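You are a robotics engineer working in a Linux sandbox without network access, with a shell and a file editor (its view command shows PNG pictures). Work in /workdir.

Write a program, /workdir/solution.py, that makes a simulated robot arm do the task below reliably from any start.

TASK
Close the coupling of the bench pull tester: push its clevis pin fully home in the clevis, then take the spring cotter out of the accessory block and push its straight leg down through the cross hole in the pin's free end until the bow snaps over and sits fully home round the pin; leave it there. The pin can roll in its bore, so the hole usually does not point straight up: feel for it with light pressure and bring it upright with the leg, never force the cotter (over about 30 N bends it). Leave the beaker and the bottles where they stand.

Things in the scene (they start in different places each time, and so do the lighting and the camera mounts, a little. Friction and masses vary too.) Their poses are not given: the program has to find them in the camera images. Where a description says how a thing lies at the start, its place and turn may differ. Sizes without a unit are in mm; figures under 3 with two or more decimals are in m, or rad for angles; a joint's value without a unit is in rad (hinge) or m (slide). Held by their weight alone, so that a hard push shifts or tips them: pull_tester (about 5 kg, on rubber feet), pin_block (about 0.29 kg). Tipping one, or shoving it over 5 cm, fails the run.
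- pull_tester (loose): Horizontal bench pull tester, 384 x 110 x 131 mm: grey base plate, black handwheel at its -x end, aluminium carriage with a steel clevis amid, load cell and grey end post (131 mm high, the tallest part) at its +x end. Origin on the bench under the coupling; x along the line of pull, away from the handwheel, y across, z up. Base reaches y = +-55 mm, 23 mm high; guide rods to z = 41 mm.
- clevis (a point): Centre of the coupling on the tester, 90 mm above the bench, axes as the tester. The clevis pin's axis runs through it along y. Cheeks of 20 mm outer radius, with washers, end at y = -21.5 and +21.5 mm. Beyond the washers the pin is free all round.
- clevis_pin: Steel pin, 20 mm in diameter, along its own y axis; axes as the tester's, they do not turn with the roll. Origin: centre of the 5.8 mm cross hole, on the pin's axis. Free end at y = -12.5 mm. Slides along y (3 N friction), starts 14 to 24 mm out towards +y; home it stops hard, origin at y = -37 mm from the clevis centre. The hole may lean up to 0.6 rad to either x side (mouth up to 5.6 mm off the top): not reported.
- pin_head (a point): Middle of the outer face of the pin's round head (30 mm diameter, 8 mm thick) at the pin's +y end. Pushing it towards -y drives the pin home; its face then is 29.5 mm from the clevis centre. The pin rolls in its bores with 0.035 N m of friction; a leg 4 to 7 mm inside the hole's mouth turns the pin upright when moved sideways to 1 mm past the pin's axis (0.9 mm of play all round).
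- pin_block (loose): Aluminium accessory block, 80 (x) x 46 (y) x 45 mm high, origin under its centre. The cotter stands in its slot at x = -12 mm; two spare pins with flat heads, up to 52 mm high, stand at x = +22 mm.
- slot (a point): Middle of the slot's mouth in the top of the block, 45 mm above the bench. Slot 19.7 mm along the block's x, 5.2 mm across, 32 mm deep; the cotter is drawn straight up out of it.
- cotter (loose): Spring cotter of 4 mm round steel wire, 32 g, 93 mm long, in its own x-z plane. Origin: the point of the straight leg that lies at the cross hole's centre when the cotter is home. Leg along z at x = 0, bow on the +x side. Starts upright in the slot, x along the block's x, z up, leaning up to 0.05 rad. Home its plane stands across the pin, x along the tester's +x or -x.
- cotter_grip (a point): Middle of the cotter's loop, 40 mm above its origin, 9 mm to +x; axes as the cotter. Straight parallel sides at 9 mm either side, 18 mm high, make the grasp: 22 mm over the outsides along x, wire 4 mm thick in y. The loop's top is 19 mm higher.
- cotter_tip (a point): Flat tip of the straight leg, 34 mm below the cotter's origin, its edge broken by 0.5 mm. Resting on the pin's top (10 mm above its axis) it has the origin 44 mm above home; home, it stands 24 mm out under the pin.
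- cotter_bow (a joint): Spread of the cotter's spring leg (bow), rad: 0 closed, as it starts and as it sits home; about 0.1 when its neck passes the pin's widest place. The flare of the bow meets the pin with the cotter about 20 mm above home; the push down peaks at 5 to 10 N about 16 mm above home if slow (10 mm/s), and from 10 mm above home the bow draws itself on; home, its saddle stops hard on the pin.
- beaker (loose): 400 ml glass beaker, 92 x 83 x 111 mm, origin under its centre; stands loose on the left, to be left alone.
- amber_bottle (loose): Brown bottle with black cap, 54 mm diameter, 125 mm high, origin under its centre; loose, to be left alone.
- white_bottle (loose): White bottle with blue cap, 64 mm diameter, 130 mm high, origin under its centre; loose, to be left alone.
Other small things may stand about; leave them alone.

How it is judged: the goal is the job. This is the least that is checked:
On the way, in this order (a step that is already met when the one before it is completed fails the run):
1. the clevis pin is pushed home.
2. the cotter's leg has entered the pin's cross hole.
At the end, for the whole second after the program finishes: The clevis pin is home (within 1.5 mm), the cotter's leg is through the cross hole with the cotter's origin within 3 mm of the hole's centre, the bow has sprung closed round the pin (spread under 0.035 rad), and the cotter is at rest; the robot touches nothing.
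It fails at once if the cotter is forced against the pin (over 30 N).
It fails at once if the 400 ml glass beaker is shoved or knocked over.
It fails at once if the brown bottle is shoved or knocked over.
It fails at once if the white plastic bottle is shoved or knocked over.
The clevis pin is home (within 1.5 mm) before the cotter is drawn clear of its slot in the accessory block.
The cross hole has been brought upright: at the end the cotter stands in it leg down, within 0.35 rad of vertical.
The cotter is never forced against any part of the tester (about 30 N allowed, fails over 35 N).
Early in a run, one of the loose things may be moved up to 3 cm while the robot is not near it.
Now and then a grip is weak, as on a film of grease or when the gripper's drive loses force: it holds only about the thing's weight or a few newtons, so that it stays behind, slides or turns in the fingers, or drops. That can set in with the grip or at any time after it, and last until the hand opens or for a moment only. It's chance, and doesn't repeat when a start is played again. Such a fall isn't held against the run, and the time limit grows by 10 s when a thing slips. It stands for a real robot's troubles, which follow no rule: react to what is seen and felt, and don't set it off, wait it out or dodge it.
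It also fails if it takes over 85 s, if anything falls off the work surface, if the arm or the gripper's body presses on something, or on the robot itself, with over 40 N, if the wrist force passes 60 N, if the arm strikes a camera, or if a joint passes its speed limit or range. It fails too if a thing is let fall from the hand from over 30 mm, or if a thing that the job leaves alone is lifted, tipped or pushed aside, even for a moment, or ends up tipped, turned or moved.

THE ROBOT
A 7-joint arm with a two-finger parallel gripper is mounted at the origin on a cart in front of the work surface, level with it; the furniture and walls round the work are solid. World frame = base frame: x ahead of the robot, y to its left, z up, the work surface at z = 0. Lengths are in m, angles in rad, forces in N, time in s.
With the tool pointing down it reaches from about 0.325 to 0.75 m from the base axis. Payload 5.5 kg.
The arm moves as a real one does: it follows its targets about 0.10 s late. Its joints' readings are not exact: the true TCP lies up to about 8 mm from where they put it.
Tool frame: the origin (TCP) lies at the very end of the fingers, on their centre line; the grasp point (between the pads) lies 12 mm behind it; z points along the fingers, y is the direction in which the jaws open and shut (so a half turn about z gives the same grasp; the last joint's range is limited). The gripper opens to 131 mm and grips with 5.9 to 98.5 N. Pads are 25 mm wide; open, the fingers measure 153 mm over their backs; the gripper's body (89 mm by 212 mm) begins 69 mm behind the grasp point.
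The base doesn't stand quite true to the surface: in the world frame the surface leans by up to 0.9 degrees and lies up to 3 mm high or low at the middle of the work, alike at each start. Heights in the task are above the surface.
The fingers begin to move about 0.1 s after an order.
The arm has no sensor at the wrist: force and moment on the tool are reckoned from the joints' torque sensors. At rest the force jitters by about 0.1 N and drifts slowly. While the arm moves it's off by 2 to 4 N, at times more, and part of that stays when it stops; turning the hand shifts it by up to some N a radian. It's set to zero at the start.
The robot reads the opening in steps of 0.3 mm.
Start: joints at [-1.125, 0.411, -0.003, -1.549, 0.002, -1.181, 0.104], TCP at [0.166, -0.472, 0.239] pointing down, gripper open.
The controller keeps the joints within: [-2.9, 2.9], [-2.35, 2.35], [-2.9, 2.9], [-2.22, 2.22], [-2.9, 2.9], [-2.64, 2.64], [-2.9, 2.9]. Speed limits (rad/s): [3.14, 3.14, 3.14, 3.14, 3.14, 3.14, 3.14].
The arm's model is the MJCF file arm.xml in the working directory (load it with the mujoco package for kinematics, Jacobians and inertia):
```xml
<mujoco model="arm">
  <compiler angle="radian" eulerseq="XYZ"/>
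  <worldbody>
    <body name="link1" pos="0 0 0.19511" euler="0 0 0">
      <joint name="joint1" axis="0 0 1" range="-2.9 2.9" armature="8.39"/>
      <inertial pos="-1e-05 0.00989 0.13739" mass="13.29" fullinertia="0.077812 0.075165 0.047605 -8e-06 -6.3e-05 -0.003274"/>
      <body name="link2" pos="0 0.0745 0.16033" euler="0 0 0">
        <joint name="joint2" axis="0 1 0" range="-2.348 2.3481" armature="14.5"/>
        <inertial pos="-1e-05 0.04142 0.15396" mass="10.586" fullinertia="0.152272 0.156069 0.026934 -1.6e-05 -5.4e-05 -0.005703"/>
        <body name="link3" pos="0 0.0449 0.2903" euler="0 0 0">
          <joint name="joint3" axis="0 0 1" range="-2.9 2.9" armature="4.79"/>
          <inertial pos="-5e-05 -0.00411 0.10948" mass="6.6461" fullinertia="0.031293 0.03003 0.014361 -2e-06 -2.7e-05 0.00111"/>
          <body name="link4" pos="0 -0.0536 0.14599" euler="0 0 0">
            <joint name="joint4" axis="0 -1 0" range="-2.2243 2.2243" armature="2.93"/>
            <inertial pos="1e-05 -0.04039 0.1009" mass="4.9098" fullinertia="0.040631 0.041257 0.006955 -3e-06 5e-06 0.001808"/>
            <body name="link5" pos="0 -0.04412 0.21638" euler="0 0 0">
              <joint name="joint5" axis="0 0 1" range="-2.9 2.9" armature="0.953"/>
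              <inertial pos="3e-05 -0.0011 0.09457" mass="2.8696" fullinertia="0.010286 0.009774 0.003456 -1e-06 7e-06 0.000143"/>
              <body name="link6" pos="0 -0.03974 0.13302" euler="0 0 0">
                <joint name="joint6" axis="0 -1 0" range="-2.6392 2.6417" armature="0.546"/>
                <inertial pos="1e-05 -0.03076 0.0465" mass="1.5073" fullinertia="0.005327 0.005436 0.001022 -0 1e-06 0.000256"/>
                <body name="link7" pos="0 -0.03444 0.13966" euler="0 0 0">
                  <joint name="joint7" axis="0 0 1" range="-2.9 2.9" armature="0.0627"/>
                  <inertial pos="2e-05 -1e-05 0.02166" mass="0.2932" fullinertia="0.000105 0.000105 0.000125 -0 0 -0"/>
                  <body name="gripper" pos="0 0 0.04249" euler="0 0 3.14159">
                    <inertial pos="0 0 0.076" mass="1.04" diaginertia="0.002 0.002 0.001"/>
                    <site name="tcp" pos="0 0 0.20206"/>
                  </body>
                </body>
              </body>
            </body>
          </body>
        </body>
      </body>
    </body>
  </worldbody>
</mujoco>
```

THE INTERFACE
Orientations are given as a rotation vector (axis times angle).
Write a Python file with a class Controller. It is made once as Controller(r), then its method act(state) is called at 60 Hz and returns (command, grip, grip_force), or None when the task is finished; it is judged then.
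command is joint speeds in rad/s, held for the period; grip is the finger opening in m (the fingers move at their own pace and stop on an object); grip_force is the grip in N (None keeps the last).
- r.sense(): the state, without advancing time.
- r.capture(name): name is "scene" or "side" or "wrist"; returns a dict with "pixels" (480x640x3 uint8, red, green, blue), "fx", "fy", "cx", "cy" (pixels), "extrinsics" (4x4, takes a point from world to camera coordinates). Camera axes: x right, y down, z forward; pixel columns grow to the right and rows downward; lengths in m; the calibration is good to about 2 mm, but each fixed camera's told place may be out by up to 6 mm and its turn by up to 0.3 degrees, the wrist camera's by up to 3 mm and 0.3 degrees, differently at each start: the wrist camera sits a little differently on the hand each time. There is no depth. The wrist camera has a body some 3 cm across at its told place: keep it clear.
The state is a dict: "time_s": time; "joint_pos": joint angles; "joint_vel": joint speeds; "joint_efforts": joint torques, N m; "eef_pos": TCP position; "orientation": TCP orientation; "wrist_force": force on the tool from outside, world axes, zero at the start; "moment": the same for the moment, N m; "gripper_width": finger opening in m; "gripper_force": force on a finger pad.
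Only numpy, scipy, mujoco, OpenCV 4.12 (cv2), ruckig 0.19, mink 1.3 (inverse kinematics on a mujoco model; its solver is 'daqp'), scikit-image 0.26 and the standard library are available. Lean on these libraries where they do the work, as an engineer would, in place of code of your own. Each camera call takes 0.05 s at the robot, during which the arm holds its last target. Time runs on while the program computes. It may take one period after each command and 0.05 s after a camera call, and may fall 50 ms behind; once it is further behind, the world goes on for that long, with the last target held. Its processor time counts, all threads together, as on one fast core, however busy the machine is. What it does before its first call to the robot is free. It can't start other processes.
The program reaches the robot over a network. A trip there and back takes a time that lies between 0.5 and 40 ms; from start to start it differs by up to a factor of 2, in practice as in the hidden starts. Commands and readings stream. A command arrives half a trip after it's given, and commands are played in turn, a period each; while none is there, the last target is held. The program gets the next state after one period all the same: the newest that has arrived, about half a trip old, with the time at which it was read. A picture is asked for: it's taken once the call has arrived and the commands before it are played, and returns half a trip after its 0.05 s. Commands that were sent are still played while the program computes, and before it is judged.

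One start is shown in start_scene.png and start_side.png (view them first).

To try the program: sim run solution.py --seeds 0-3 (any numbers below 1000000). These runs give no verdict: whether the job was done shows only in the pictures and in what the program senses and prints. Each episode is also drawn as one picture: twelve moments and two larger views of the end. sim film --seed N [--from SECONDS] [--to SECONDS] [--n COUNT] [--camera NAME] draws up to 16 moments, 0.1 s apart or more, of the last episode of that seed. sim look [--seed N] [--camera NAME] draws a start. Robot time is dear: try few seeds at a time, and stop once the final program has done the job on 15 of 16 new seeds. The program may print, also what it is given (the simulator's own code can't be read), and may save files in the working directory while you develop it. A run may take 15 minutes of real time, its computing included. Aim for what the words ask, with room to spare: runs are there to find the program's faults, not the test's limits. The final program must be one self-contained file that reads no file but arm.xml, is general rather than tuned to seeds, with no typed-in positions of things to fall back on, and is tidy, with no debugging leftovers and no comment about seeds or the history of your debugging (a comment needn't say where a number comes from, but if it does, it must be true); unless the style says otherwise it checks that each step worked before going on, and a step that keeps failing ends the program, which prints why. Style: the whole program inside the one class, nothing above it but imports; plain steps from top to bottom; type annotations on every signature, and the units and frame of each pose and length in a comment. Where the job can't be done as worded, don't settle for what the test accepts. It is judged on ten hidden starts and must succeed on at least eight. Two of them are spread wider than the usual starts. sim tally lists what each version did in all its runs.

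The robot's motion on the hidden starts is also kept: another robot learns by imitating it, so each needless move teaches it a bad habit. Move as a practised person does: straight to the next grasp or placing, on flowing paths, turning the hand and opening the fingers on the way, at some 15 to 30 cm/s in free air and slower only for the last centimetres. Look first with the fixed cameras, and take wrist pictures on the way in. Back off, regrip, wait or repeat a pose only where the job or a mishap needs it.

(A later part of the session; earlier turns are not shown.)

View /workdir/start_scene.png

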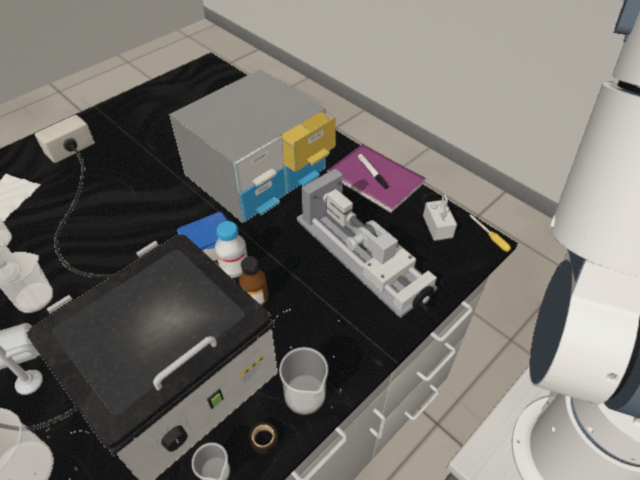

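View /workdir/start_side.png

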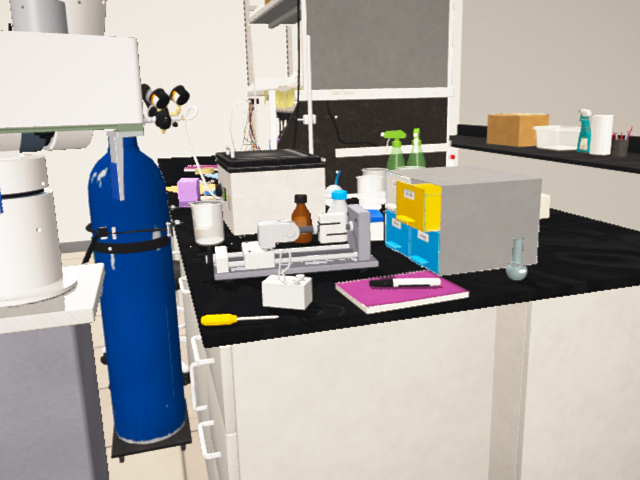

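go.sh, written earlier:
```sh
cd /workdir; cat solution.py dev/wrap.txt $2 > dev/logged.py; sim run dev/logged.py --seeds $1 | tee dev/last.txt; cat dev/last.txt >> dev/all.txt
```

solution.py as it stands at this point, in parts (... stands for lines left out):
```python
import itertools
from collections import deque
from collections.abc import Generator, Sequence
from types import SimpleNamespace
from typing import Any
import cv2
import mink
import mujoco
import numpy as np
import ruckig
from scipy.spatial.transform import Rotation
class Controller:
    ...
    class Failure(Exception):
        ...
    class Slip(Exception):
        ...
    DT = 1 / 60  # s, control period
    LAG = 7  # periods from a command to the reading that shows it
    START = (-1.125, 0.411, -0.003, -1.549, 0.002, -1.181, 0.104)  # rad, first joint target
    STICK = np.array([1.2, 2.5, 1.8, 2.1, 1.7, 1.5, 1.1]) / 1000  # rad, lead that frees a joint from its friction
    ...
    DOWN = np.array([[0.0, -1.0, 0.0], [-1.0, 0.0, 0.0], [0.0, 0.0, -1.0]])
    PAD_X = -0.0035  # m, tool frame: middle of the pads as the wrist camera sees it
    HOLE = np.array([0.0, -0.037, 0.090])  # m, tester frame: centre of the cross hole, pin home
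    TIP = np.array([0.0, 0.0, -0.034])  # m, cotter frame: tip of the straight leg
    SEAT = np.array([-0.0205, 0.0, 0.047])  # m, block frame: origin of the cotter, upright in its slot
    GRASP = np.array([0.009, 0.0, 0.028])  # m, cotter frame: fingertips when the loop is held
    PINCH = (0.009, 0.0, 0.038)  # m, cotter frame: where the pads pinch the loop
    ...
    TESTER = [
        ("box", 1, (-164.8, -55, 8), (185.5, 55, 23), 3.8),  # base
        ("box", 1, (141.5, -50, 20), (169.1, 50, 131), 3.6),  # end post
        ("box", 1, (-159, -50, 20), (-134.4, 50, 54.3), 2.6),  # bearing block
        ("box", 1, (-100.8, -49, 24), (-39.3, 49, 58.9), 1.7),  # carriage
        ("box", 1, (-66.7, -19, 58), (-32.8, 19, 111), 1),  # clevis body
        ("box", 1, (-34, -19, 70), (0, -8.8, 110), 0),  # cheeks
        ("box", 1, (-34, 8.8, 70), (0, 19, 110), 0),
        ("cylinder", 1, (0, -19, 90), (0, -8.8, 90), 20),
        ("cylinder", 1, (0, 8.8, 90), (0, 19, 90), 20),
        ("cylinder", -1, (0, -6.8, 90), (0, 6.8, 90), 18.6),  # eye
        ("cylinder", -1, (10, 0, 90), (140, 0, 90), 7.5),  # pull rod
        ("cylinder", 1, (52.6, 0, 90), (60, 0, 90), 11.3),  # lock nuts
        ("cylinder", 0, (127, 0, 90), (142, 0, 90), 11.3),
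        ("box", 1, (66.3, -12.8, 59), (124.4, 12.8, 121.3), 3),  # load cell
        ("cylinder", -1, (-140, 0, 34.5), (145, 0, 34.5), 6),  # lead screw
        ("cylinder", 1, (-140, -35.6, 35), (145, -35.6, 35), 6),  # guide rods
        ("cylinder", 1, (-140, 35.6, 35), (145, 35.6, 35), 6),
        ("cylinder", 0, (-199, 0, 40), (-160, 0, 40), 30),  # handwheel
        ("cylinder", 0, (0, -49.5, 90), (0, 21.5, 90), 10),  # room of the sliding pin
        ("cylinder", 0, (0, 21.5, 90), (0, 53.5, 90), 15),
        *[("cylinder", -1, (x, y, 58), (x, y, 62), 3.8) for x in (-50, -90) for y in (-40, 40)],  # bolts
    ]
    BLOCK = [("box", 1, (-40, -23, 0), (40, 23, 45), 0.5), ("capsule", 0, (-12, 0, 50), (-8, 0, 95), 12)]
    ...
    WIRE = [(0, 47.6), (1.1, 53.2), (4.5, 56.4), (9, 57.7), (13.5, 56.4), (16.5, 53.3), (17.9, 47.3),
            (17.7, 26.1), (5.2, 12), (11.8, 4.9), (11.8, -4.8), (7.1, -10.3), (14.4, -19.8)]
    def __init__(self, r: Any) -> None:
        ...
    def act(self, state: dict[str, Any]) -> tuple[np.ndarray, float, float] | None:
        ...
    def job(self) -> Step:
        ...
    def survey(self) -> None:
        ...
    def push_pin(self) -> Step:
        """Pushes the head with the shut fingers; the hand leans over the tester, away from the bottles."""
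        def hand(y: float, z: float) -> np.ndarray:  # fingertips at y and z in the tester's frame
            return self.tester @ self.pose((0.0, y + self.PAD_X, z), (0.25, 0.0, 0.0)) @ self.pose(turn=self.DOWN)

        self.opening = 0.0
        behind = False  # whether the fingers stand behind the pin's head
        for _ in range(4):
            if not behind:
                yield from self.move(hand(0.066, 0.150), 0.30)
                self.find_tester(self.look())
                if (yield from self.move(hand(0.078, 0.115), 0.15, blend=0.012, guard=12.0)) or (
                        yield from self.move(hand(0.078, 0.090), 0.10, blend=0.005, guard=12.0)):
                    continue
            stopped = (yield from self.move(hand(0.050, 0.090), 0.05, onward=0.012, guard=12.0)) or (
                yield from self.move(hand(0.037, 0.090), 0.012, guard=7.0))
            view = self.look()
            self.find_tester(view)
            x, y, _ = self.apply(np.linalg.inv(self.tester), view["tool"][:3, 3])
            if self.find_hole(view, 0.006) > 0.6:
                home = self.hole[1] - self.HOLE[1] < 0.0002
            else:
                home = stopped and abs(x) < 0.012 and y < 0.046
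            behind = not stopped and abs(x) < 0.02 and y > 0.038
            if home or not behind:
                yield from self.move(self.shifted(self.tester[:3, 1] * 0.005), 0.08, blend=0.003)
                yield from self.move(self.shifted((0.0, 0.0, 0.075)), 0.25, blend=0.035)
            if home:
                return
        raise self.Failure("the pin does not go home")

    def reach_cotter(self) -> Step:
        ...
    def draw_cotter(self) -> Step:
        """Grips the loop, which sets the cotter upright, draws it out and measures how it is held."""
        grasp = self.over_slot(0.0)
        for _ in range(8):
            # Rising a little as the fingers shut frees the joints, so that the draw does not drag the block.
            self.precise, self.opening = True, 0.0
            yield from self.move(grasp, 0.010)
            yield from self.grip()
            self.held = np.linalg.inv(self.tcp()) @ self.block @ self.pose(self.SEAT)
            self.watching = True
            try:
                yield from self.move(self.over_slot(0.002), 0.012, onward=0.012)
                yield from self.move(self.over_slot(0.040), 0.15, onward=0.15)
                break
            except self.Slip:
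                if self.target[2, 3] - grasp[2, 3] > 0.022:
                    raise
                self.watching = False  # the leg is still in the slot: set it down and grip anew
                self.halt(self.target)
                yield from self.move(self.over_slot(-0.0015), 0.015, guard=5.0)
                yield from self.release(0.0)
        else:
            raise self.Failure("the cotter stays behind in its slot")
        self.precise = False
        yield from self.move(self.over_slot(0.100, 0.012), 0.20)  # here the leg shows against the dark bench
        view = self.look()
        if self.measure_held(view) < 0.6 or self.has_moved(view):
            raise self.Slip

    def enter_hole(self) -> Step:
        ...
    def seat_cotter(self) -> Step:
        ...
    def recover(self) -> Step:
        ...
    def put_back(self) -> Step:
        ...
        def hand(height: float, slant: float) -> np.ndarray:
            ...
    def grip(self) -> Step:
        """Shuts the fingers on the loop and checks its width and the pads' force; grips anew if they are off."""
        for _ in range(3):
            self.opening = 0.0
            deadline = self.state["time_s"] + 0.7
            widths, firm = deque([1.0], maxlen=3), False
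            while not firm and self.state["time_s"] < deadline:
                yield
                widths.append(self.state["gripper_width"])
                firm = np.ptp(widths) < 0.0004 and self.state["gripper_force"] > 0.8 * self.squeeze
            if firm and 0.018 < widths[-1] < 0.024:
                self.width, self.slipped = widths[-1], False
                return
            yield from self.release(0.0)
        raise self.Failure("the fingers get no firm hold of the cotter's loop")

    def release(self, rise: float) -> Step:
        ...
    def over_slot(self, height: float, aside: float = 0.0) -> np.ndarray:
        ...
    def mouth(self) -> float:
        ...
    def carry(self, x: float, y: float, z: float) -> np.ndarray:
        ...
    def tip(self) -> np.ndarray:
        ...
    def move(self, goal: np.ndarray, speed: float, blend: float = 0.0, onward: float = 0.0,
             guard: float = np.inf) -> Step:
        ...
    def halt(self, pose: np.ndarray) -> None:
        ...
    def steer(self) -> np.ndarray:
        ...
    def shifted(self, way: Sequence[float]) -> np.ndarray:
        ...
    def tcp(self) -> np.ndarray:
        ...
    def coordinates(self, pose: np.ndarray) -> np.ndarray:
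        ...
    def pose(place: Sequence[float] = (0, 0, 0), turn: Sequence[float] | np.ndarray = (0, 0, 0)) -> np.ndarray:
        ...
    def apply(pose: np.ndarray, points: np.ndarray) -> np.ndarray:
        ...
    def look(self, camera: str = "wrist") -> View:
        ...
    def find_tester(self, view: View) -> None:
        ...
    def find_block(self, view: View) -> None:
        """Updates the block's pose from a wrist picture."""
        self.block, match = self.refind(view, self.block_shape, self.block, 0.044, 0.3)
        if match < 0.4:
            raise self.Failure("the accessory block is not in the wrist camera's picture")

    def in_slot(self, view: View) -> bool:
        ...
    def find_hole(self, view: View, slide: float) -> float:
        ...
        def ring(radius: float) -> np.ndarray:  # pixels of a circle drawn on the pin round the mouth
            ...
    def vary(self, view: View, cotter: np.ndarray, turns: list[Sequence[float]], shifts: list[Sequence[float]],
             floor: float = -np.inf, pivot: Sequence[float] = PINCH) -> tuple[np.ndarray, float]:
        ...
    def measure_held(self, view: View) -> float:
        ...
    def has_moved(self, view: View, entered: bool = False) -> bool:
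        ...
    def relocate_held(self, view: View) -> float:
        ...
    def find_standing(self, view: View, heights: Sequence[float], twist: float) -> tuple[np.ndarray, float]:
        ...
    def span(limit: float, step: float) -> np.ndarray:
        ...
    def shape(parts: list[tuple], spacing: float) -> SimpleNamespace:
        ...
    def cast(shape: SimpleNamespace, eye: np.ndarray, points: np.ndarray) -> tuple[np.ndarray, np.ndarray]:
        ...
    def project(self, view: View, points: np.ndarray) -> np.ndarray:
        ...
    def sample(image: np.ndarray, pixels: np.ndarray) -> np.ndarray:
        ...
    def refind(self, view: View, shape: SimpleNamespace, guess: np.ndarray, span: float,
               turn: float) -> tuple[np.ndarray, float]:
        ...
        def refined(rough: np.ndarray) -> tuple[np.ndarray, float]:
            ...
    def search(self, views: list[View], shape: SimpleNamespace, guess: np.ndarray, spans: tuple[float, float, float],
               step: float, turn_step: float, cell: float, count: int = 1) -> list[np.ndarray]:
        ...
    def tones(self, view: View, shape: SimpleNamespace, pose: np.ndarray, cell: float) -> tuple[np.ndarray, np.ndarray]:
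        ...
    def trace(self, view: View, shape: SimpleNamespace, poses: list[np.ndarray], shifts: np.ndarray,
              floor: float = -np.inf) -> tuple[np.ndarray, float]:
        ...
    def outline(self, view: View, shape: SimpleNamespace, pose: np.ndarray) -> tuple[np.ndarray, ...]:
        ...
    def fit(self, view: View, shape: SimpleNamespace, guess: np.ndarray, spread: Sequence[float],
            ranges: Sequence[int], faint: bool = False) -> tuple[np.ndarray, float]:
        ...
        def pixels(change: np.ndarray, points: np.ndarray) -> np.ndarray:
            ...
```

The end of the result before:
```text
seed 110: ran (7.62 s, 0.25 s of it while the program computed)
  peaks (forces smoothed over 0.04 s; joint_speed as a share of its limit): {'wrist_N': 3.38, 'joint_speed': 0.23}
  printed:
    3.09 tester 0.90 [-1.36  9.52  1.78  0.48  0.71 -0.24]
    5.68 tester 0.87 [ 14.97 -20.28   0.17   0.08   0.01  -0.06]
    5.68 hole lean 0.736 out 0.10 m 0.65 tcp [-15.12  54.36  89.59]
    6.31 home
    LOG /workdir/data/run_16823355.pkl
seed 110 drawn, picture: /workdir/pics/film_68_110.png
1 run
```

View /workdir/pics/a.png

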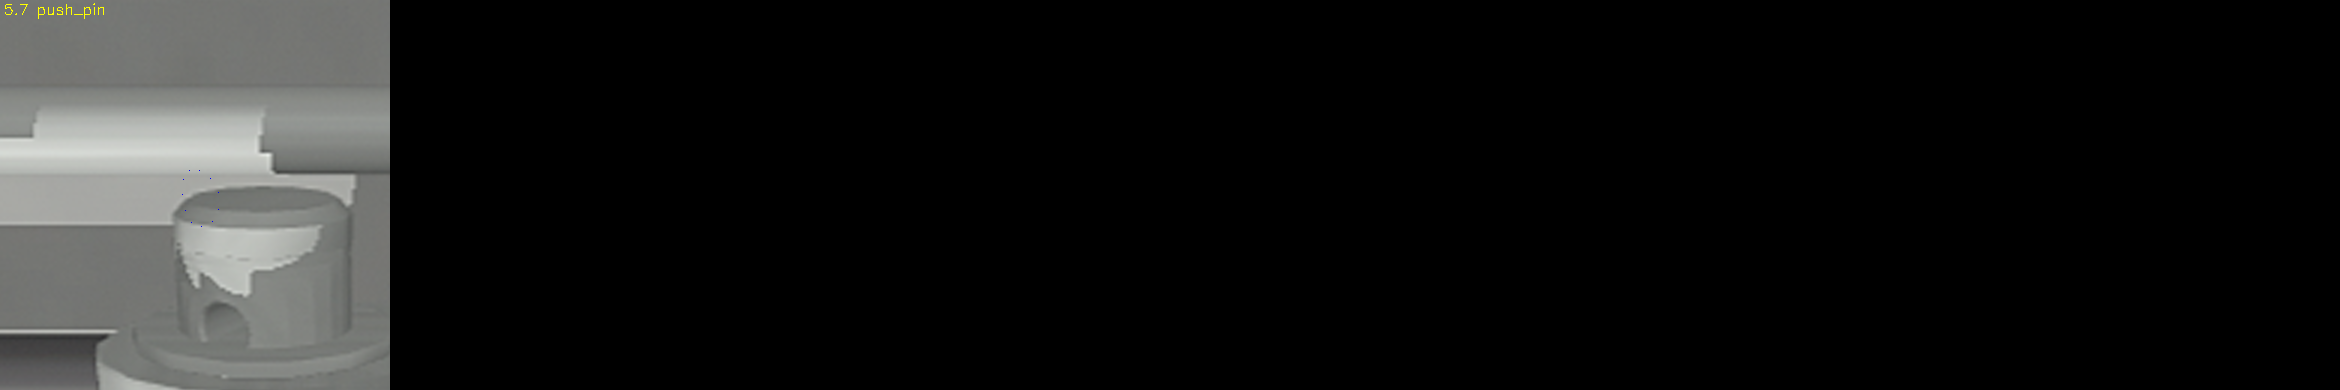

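```bash
cd /workdir; sim film --seed 114 --n 16 --from 9.8 --to 11.3 --camera wrist;  sim film --seed 114 --n 16 --from 11.3 --to 13.4 --camera wrist; sim film --seed 114 --n 6 --from 10.1 --to 11.1 --camera side
```

View /workdir/pics/part_9_114.png

View /workdir/pics/part_10_114.png

```text
picture: /workdir/pics/part_9_114.png
picture: /workdir/pics/part_10_114.png
picture: /workdir/pics/part_11_114.png
```

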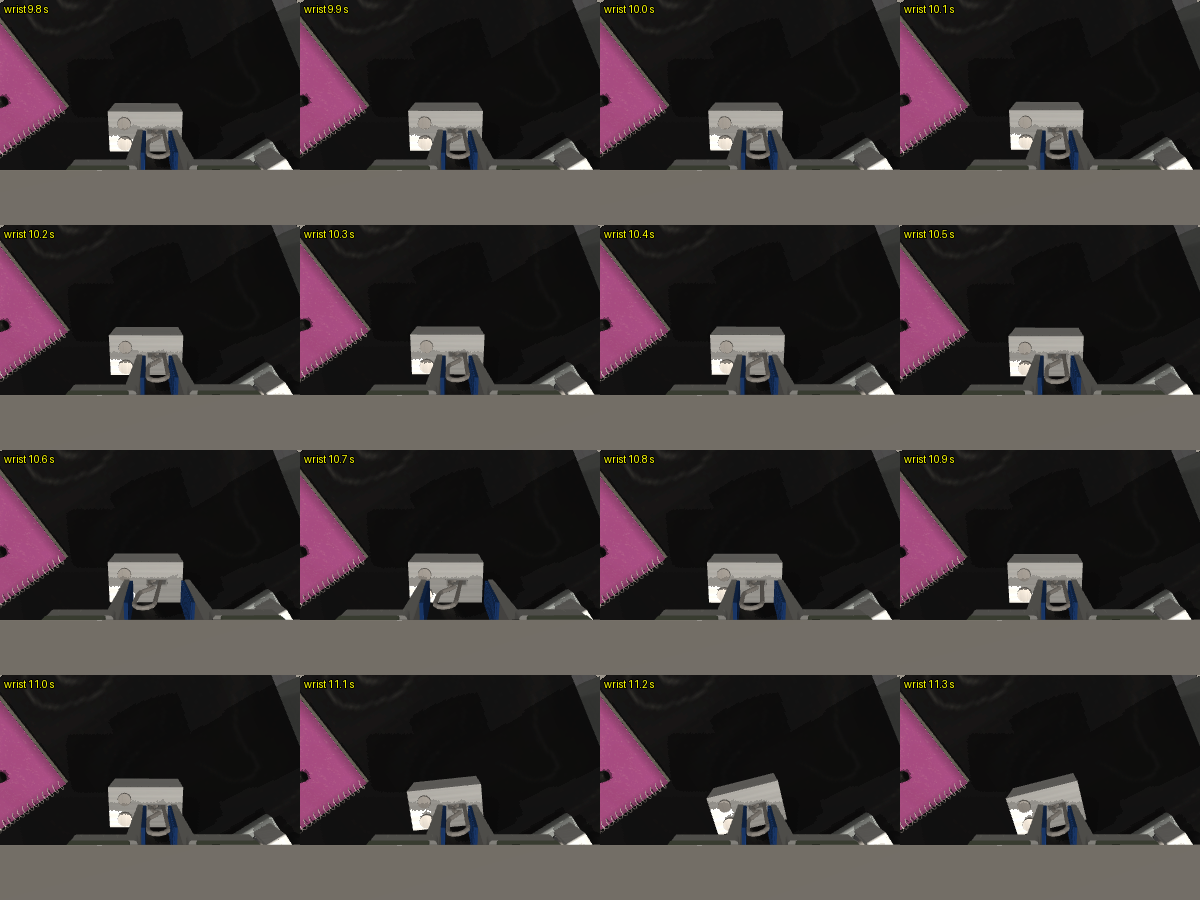

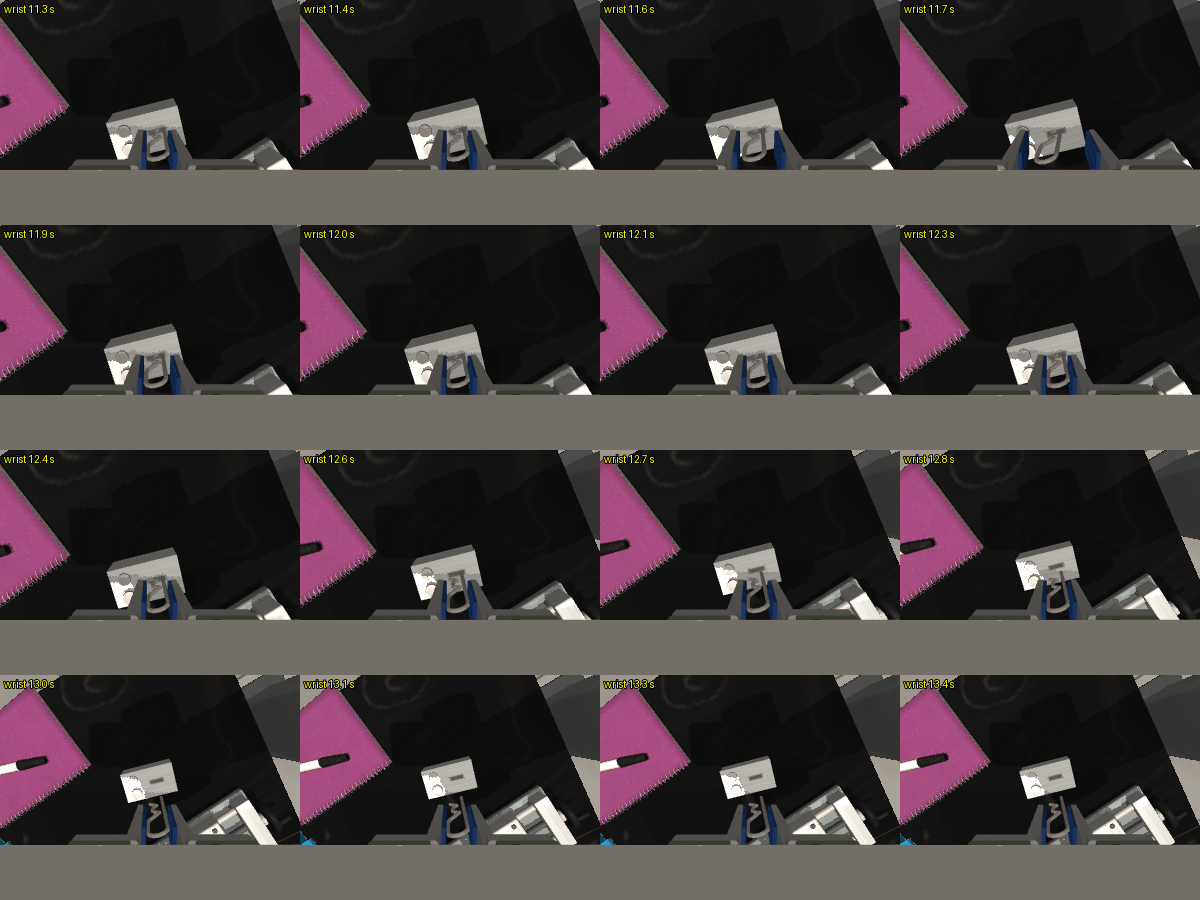

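```bash
cd /workdir; python - <<'E'
s=open('solution.py').read()
def rep(a,b):
    global s
    assert s.count(a)==1,a
    s=s.replace(a,b)
i=s.index("        behind = False  # whether");j=s.index('        raise self.Failure("the pin does not go home")')
s=s[:i]+'''        behind = False  # whether the fingers stand behind the pin's head
        for _ in range(4):
            if not behind:
                yield from self.move(hand(0.066, 0.150), 0.30)
                self.find_tester(self.look())
                if (yield from self.move(hand(0.078, 0.115), 0.15, blend=0.012, guard=12.0)) or (
                        yield from self.move(hand(0.078, 0.090), 0.10, guard=12.0)):
                    continue
                self.find_tester(self.look())
            stopped = ((yield from self.move(hand(0.070, 0.090), 0.10, blend=0.003, guard=12.0))
                       or (yield from self.move(hand(0.050, 0.090), 0.05, onward=0.012, guard=12.0))
                       or (yield from self.move(hand(0.037, 0.090), 0.012, guard=7.0)))
            view = self.look()
            self.find_tester(view)
            x, y, _ = self.apply(np.linalg.inv(self.tester), view["tool"][:3, 3])
            # Home: the fingers have met a hard stop where the head belongs, and the hole is not seen out of place.
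            home = stopped and abs(x) < 0.012 and 0.037 < y < 0.047
            if home and self.find_hole(view, 0.006) > 0.6:
                home = self.hole[1] - self.HOLE[1] < 0.0005
            behind = not stopped and abs(x) < 0.02 and y > 0.038
            if not behind:
                yield from self.move(self.shifted(self.tester[:3, 1] * 0.005), 0.08, blend=0.003)
                yield from self.move(self.shifted((0.0, 0.0, 0.075)), 0.25, blend=0.035)
            if home:
                return
'''+s[j:]
rep('''        grasp = self.over_slot(0.0)
        for _ in range(8):
''','''        for _ in range(8):
            grasp = self.over_slot(0.0)
''')
rep('''                yield from self.release(0.0)
        else:
            raise self.Failure("the cotter stays''','''                yield from self.release(0.0)
                self.find_block(self.look())  # a slipping loop can turn the block
                yield from self.move(self.over_slot(-0.0015), 0.05, guard=8.0)
        else:
            raise self.Failure("the cotter stays''')
rep("self.block, 0.044, 0.3)","self.block, 0.044, 0.6)")
open('solution.py','w').write(s)
E
grep -h "hole lean" dev/all.txt | awk '$1<7.5' | sed 's/.*out//' | awk '{print}' | tr -s ' ' | sort -k1 -n | uniq | tail -45; F="picture|LOG"; bash dev/go.sh 110 | grep -v -E "$F"; bash dev/go.sh 19 dev/t_push.txt | grep -v -E "$F";  bash dev/go.sh 101 dev/t_push.txt | grep -v -E "$F"; bash dev/go.sh 114 dev/t_left.txt | grep -v -E "$F"; sim tally | tail -5
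```

```text
 -0.50 m 0.99 tcp [13.96 39.37 90.15]
 -0.50 m 1.00 tcp [-0.45 42.29 90.05]
 -0.45 m 1.00
 -0.30 m 0.59 tcp [-0.84 42.28 90.29]
 -0.30 m 0.84 tcp [-0.25 42.47 89.68]
 -0.30 m 0.89 tcp [-0.56 42.27 89.69]
 -0.30 m 0.97 tcp [ 0.29 40.6 90.05]
 -0.30 m 0.99 tcp [-0.33 41.55 89.41]
 -0.30 m 0.99 tcp [-0.9 40.69 89.88]
 -0.30 m 0.99 tcp [-16.43 40.96 89.55]
 -0.30 m 1.00
 -0.30 m 1.00 tcp [ 0.12 42.6 89.75]
 -0.30 m 1.00 tcp [-0.08 43.49 89.24]
 -0.30 m 1.00 tcp [-0.09 43.46 89.33]
 -0.30 m 1.00 tcp [-0.11 43.22 89.11]
 -0.30 m 1.00 tcp [-0.26 42.55 89.22]
 -0.30 m 1.00 tcp [-0.26 42.57 89.2 ]
 -0.30 m 1.00 tcp [-0.27 44.64 89.58]
 -0.30 m 1.00 tcp [-0.45 40.97 89.98]
 -0.30 m 1.00 tcp [-0.45 42.29 90.06]
 -0.30 m 1.00 tcp [-0.46 40.73 89.76]
 -0.30 m 1.00 tcp [-0.47 40.72 89.77]
 -0.30 m 1.00 tcp [-0.56 41.7 89.45]
 -0.30 m 1.00 tcp [-0.85 44.02 90.03]
 -0.30 m 1.00 tcp [-0.99 40.22 89.53]
 -0.30 m 1.00 tcp [-1.11 43.2 90.24]
 -0.10 m 1.00 tcp [-0.39 42.51 88.88]
 0.10 m 0.65 tcp [-15.12 54.36 89.59]
 0.60 m 0.27
 0.70 m 0.90 tcp [12.42 43.5 89.11]
seed 110: ran (31.62 s, 0.96 s of it while the program computed)
  peaks (forces smoothed over 0.04 s; joint_speed as a share of its limit): {'wrist_N': 13.31, 'joint_speed': 0.23}
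  printed:
    3.12 tester 0.90 [-1.36  9.52  1.77  0.48  0.72 -0.24]
    4.04 tester 0.89 [ 14.4  -20.34   0.02   0.02  -0.    -0.06]
    5.88 guard push_pin 7.0
    5.88 tester 0.85 [0.76 0.2  0.27 0.18 0.01 0.02]
    5.88 hole lean 0.432 out -0.30 m 0.99 tcp [-0.49 40.97 88.82]
    8.28 block 1.00 [ 6.14  3.02 -0.35  0.14 -0.02  0.33]
    9.07 block 0.97 [-0.3   0.14 -0.69  0.14  0.01 -0.23]
    9.29 grip
    10.61 cotter 0.98 [ -7.01   4.02 -62.08   0.91  -2.8    0.  ]
    10.61 held  [16.57 16.41 11.35]
    11.49 SLIP 29.57622365327552 0.021024
    13.18 block 0.99 [0.14 0.07 0.95 0.11 0.   0.22]
    13.18 relocated 0.97 [ -9.5    4.28 -63.11   0.79   0.45   0.83]
    14.32 block 0.98 [-0.03 -0.08 -0.33  0.04  0.01 -0.15]
    14.32 held  [15.54 15.54 11.3 ]
    18.60 block 0.98 [-0.73  0.02 -0.    0.1   0.    0.2 ]
    19.39 block 0.97 [-0.25 -0.05 -0.49  0.01  0.02 -0.21]
    19.63 grip
    20.93 cotter 0.98 [ -7.25   3.12 -62.02  -2.96  -2.44  -0.05]
    20.93 held  [16.09 16.09 11.79]
    22.62 tester 0.86 [ 1.11  1.02 -1.34 -0.24 -0.01  0.12]
    22.62 hole lean 0.432 out 0.10 m 1.00 tcp [ 11.92 -42.72 181.45]
    22.62 held  [11.48 11.48  8.22]
    26.20 held  [10.69 10.69  8.25]
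    29.26 guard seat_cotter 8.0
    30.04 tester 0.88 [-0.04 -0.08  0.    0.03 -0.08 -0.  ]
    30.04 standing 7.92 [ 0.5  -0.   -0.07 -2.5  14.   -0.17]
    30.04 standing 6.34 [ 2.8  -3.22 21.59 12.49 10.49  0.66]
    Done: the pin is home and the cotter sits home round it.
1 run
seed 19: ran (7.17 s, 0.07 s of it while the program computed)
  peaks (forces smoothed over 0.04 s; joint_speed as a share of its limit): {'wrist_N': 11.23, 'joint_speed': 0.25}
  printed:
    2.97 tester 0.94 [ 2.49  8.16  0.05  0.47  0.97 -1.32]
    3.87 tester 0.93 [15.11 15.61 -0.26 -0.09  0.11  0.02]
    5.31 guard push_pin 7.0
    5.31 tester 0.90 [ 0.32  0.24  0.36  0.2  -0.01  0.01]
    5.31 hole lean 0.256 out -0.30 m 0.96 tcp [-0.3  41.91 89.41]
    5.87 home
1 run
seed 101: ran (7.39 s, 0.22 s of it while the program computed)
  peaks (forces smoothed over 0.04 s; joint_speed as a share of its limit): {'wrist_N': 15.31, 'joint_speed': 0.22}
  printed:
    2.81 tester 0.91 [-4.82  5.9  -0.1   0.97  0.45 -0.57]
    3.70 tester 0.84 [-23.92   2.34   0.19   0.02   0.21   0.03]
    5.53 guard push_pin 7.0
    5.53 tester 0.86 [ 0.3  -0.11  0.23  0.24 -0.07 -0.01]
    5.53 hole lean 0.496 out -0.30 m 1.00 tcp [-0.56 41.02 89.57]
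    6.08 home
1 run
seed 114: ran (21.3 s, 0.47 s of it while the program computed)
  peaks (forces smoothed over 0.04 s; joint_speed as a share of its limit): {'wrist_N': 13.86, 'joint_speed': 0.26}
  printed:
    3.06 tester 0.90 [-1.02  3.05 -1.69  0.57  0.37 -0.66]
    3.98 tester 0.85 [ -1.58 -30.05   0.34   0.03  -0.15  -0.04]
    5.93 guard push_pin 7.0
    5.93 tester 0.89 [ 0.64  0.24 -0.27  0.33  0.34  0.07]
    5.93 hole lean 0.176 out -0.30 m 1.00 tcp [-1.1  41.47 90.  ]
    7.62 block 1.00 [ 5.88  1.39 -2.42  0.05  0.07 -2.32]
    8.43 block 0.98 [-0.06 -0.14 -0.63  0.05  0.11 -0.03]
    8.67 grip
    9.70 block 1.00 [ 1.08  1.37  0.22  0.06  0.08 -1.03]
    10.23 grip
    11.48 cotter 0.87 [ -7.52   4.33 -60.97   1.17  -2.27   0.85]
    11.48 held  [15.8  15.8  12.09]
    12.56 tester 0.89 [ 1.07  0.35 -1.54 -0.08  0.06  0.17]
    12.56 hole lean 0.176 out -0.10 m 1.00 tcp [ 10.05 -37.77 179.27]
    12.56 held  [11.75 11.75  8.55]
    15.99 held  [11.12 11.12  7.46]
    18.94 guard seat_cotter 8.0
    19.73 tester 0.92 [-0.07 -0.1   0.09 -0.05 -0.06 -0.01]
    19.73 standing 8.62 [-0.49  0.    0.09 -4.99 17.5  -0.44]
    19.73 standing 6.35 [ 1.74 -0.8  15.89  4.99 14.    0.35]
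    Done: the pin is home and the cotter sits home round it.
1 run
version 18, dev/logged.py: 1 runs, on seeds 110; peak wrist force 3 N, highest fall 0 mm, largest shift of a thing to be left alone 0 mm
version 19, dev/logged.py: 1 runs, on seeds 110; peak wrist force 13 N, highest fall 1 mm, largest shift of a thing to be left alone 1 mm
version 20, dev/logged.py: 2 runs, on seeds 19,101; peak wrist force 15 N, highest fall 0 mm, largest shift of a thing to be left alone 0 mm
version 21, dev/logged.py: 1 runs, on seeds 114; peak wrist force 14 N, highest fall 2 mm, largest shift of a thing to be left alone 2 mm
The program as it stands hasn't run.
```

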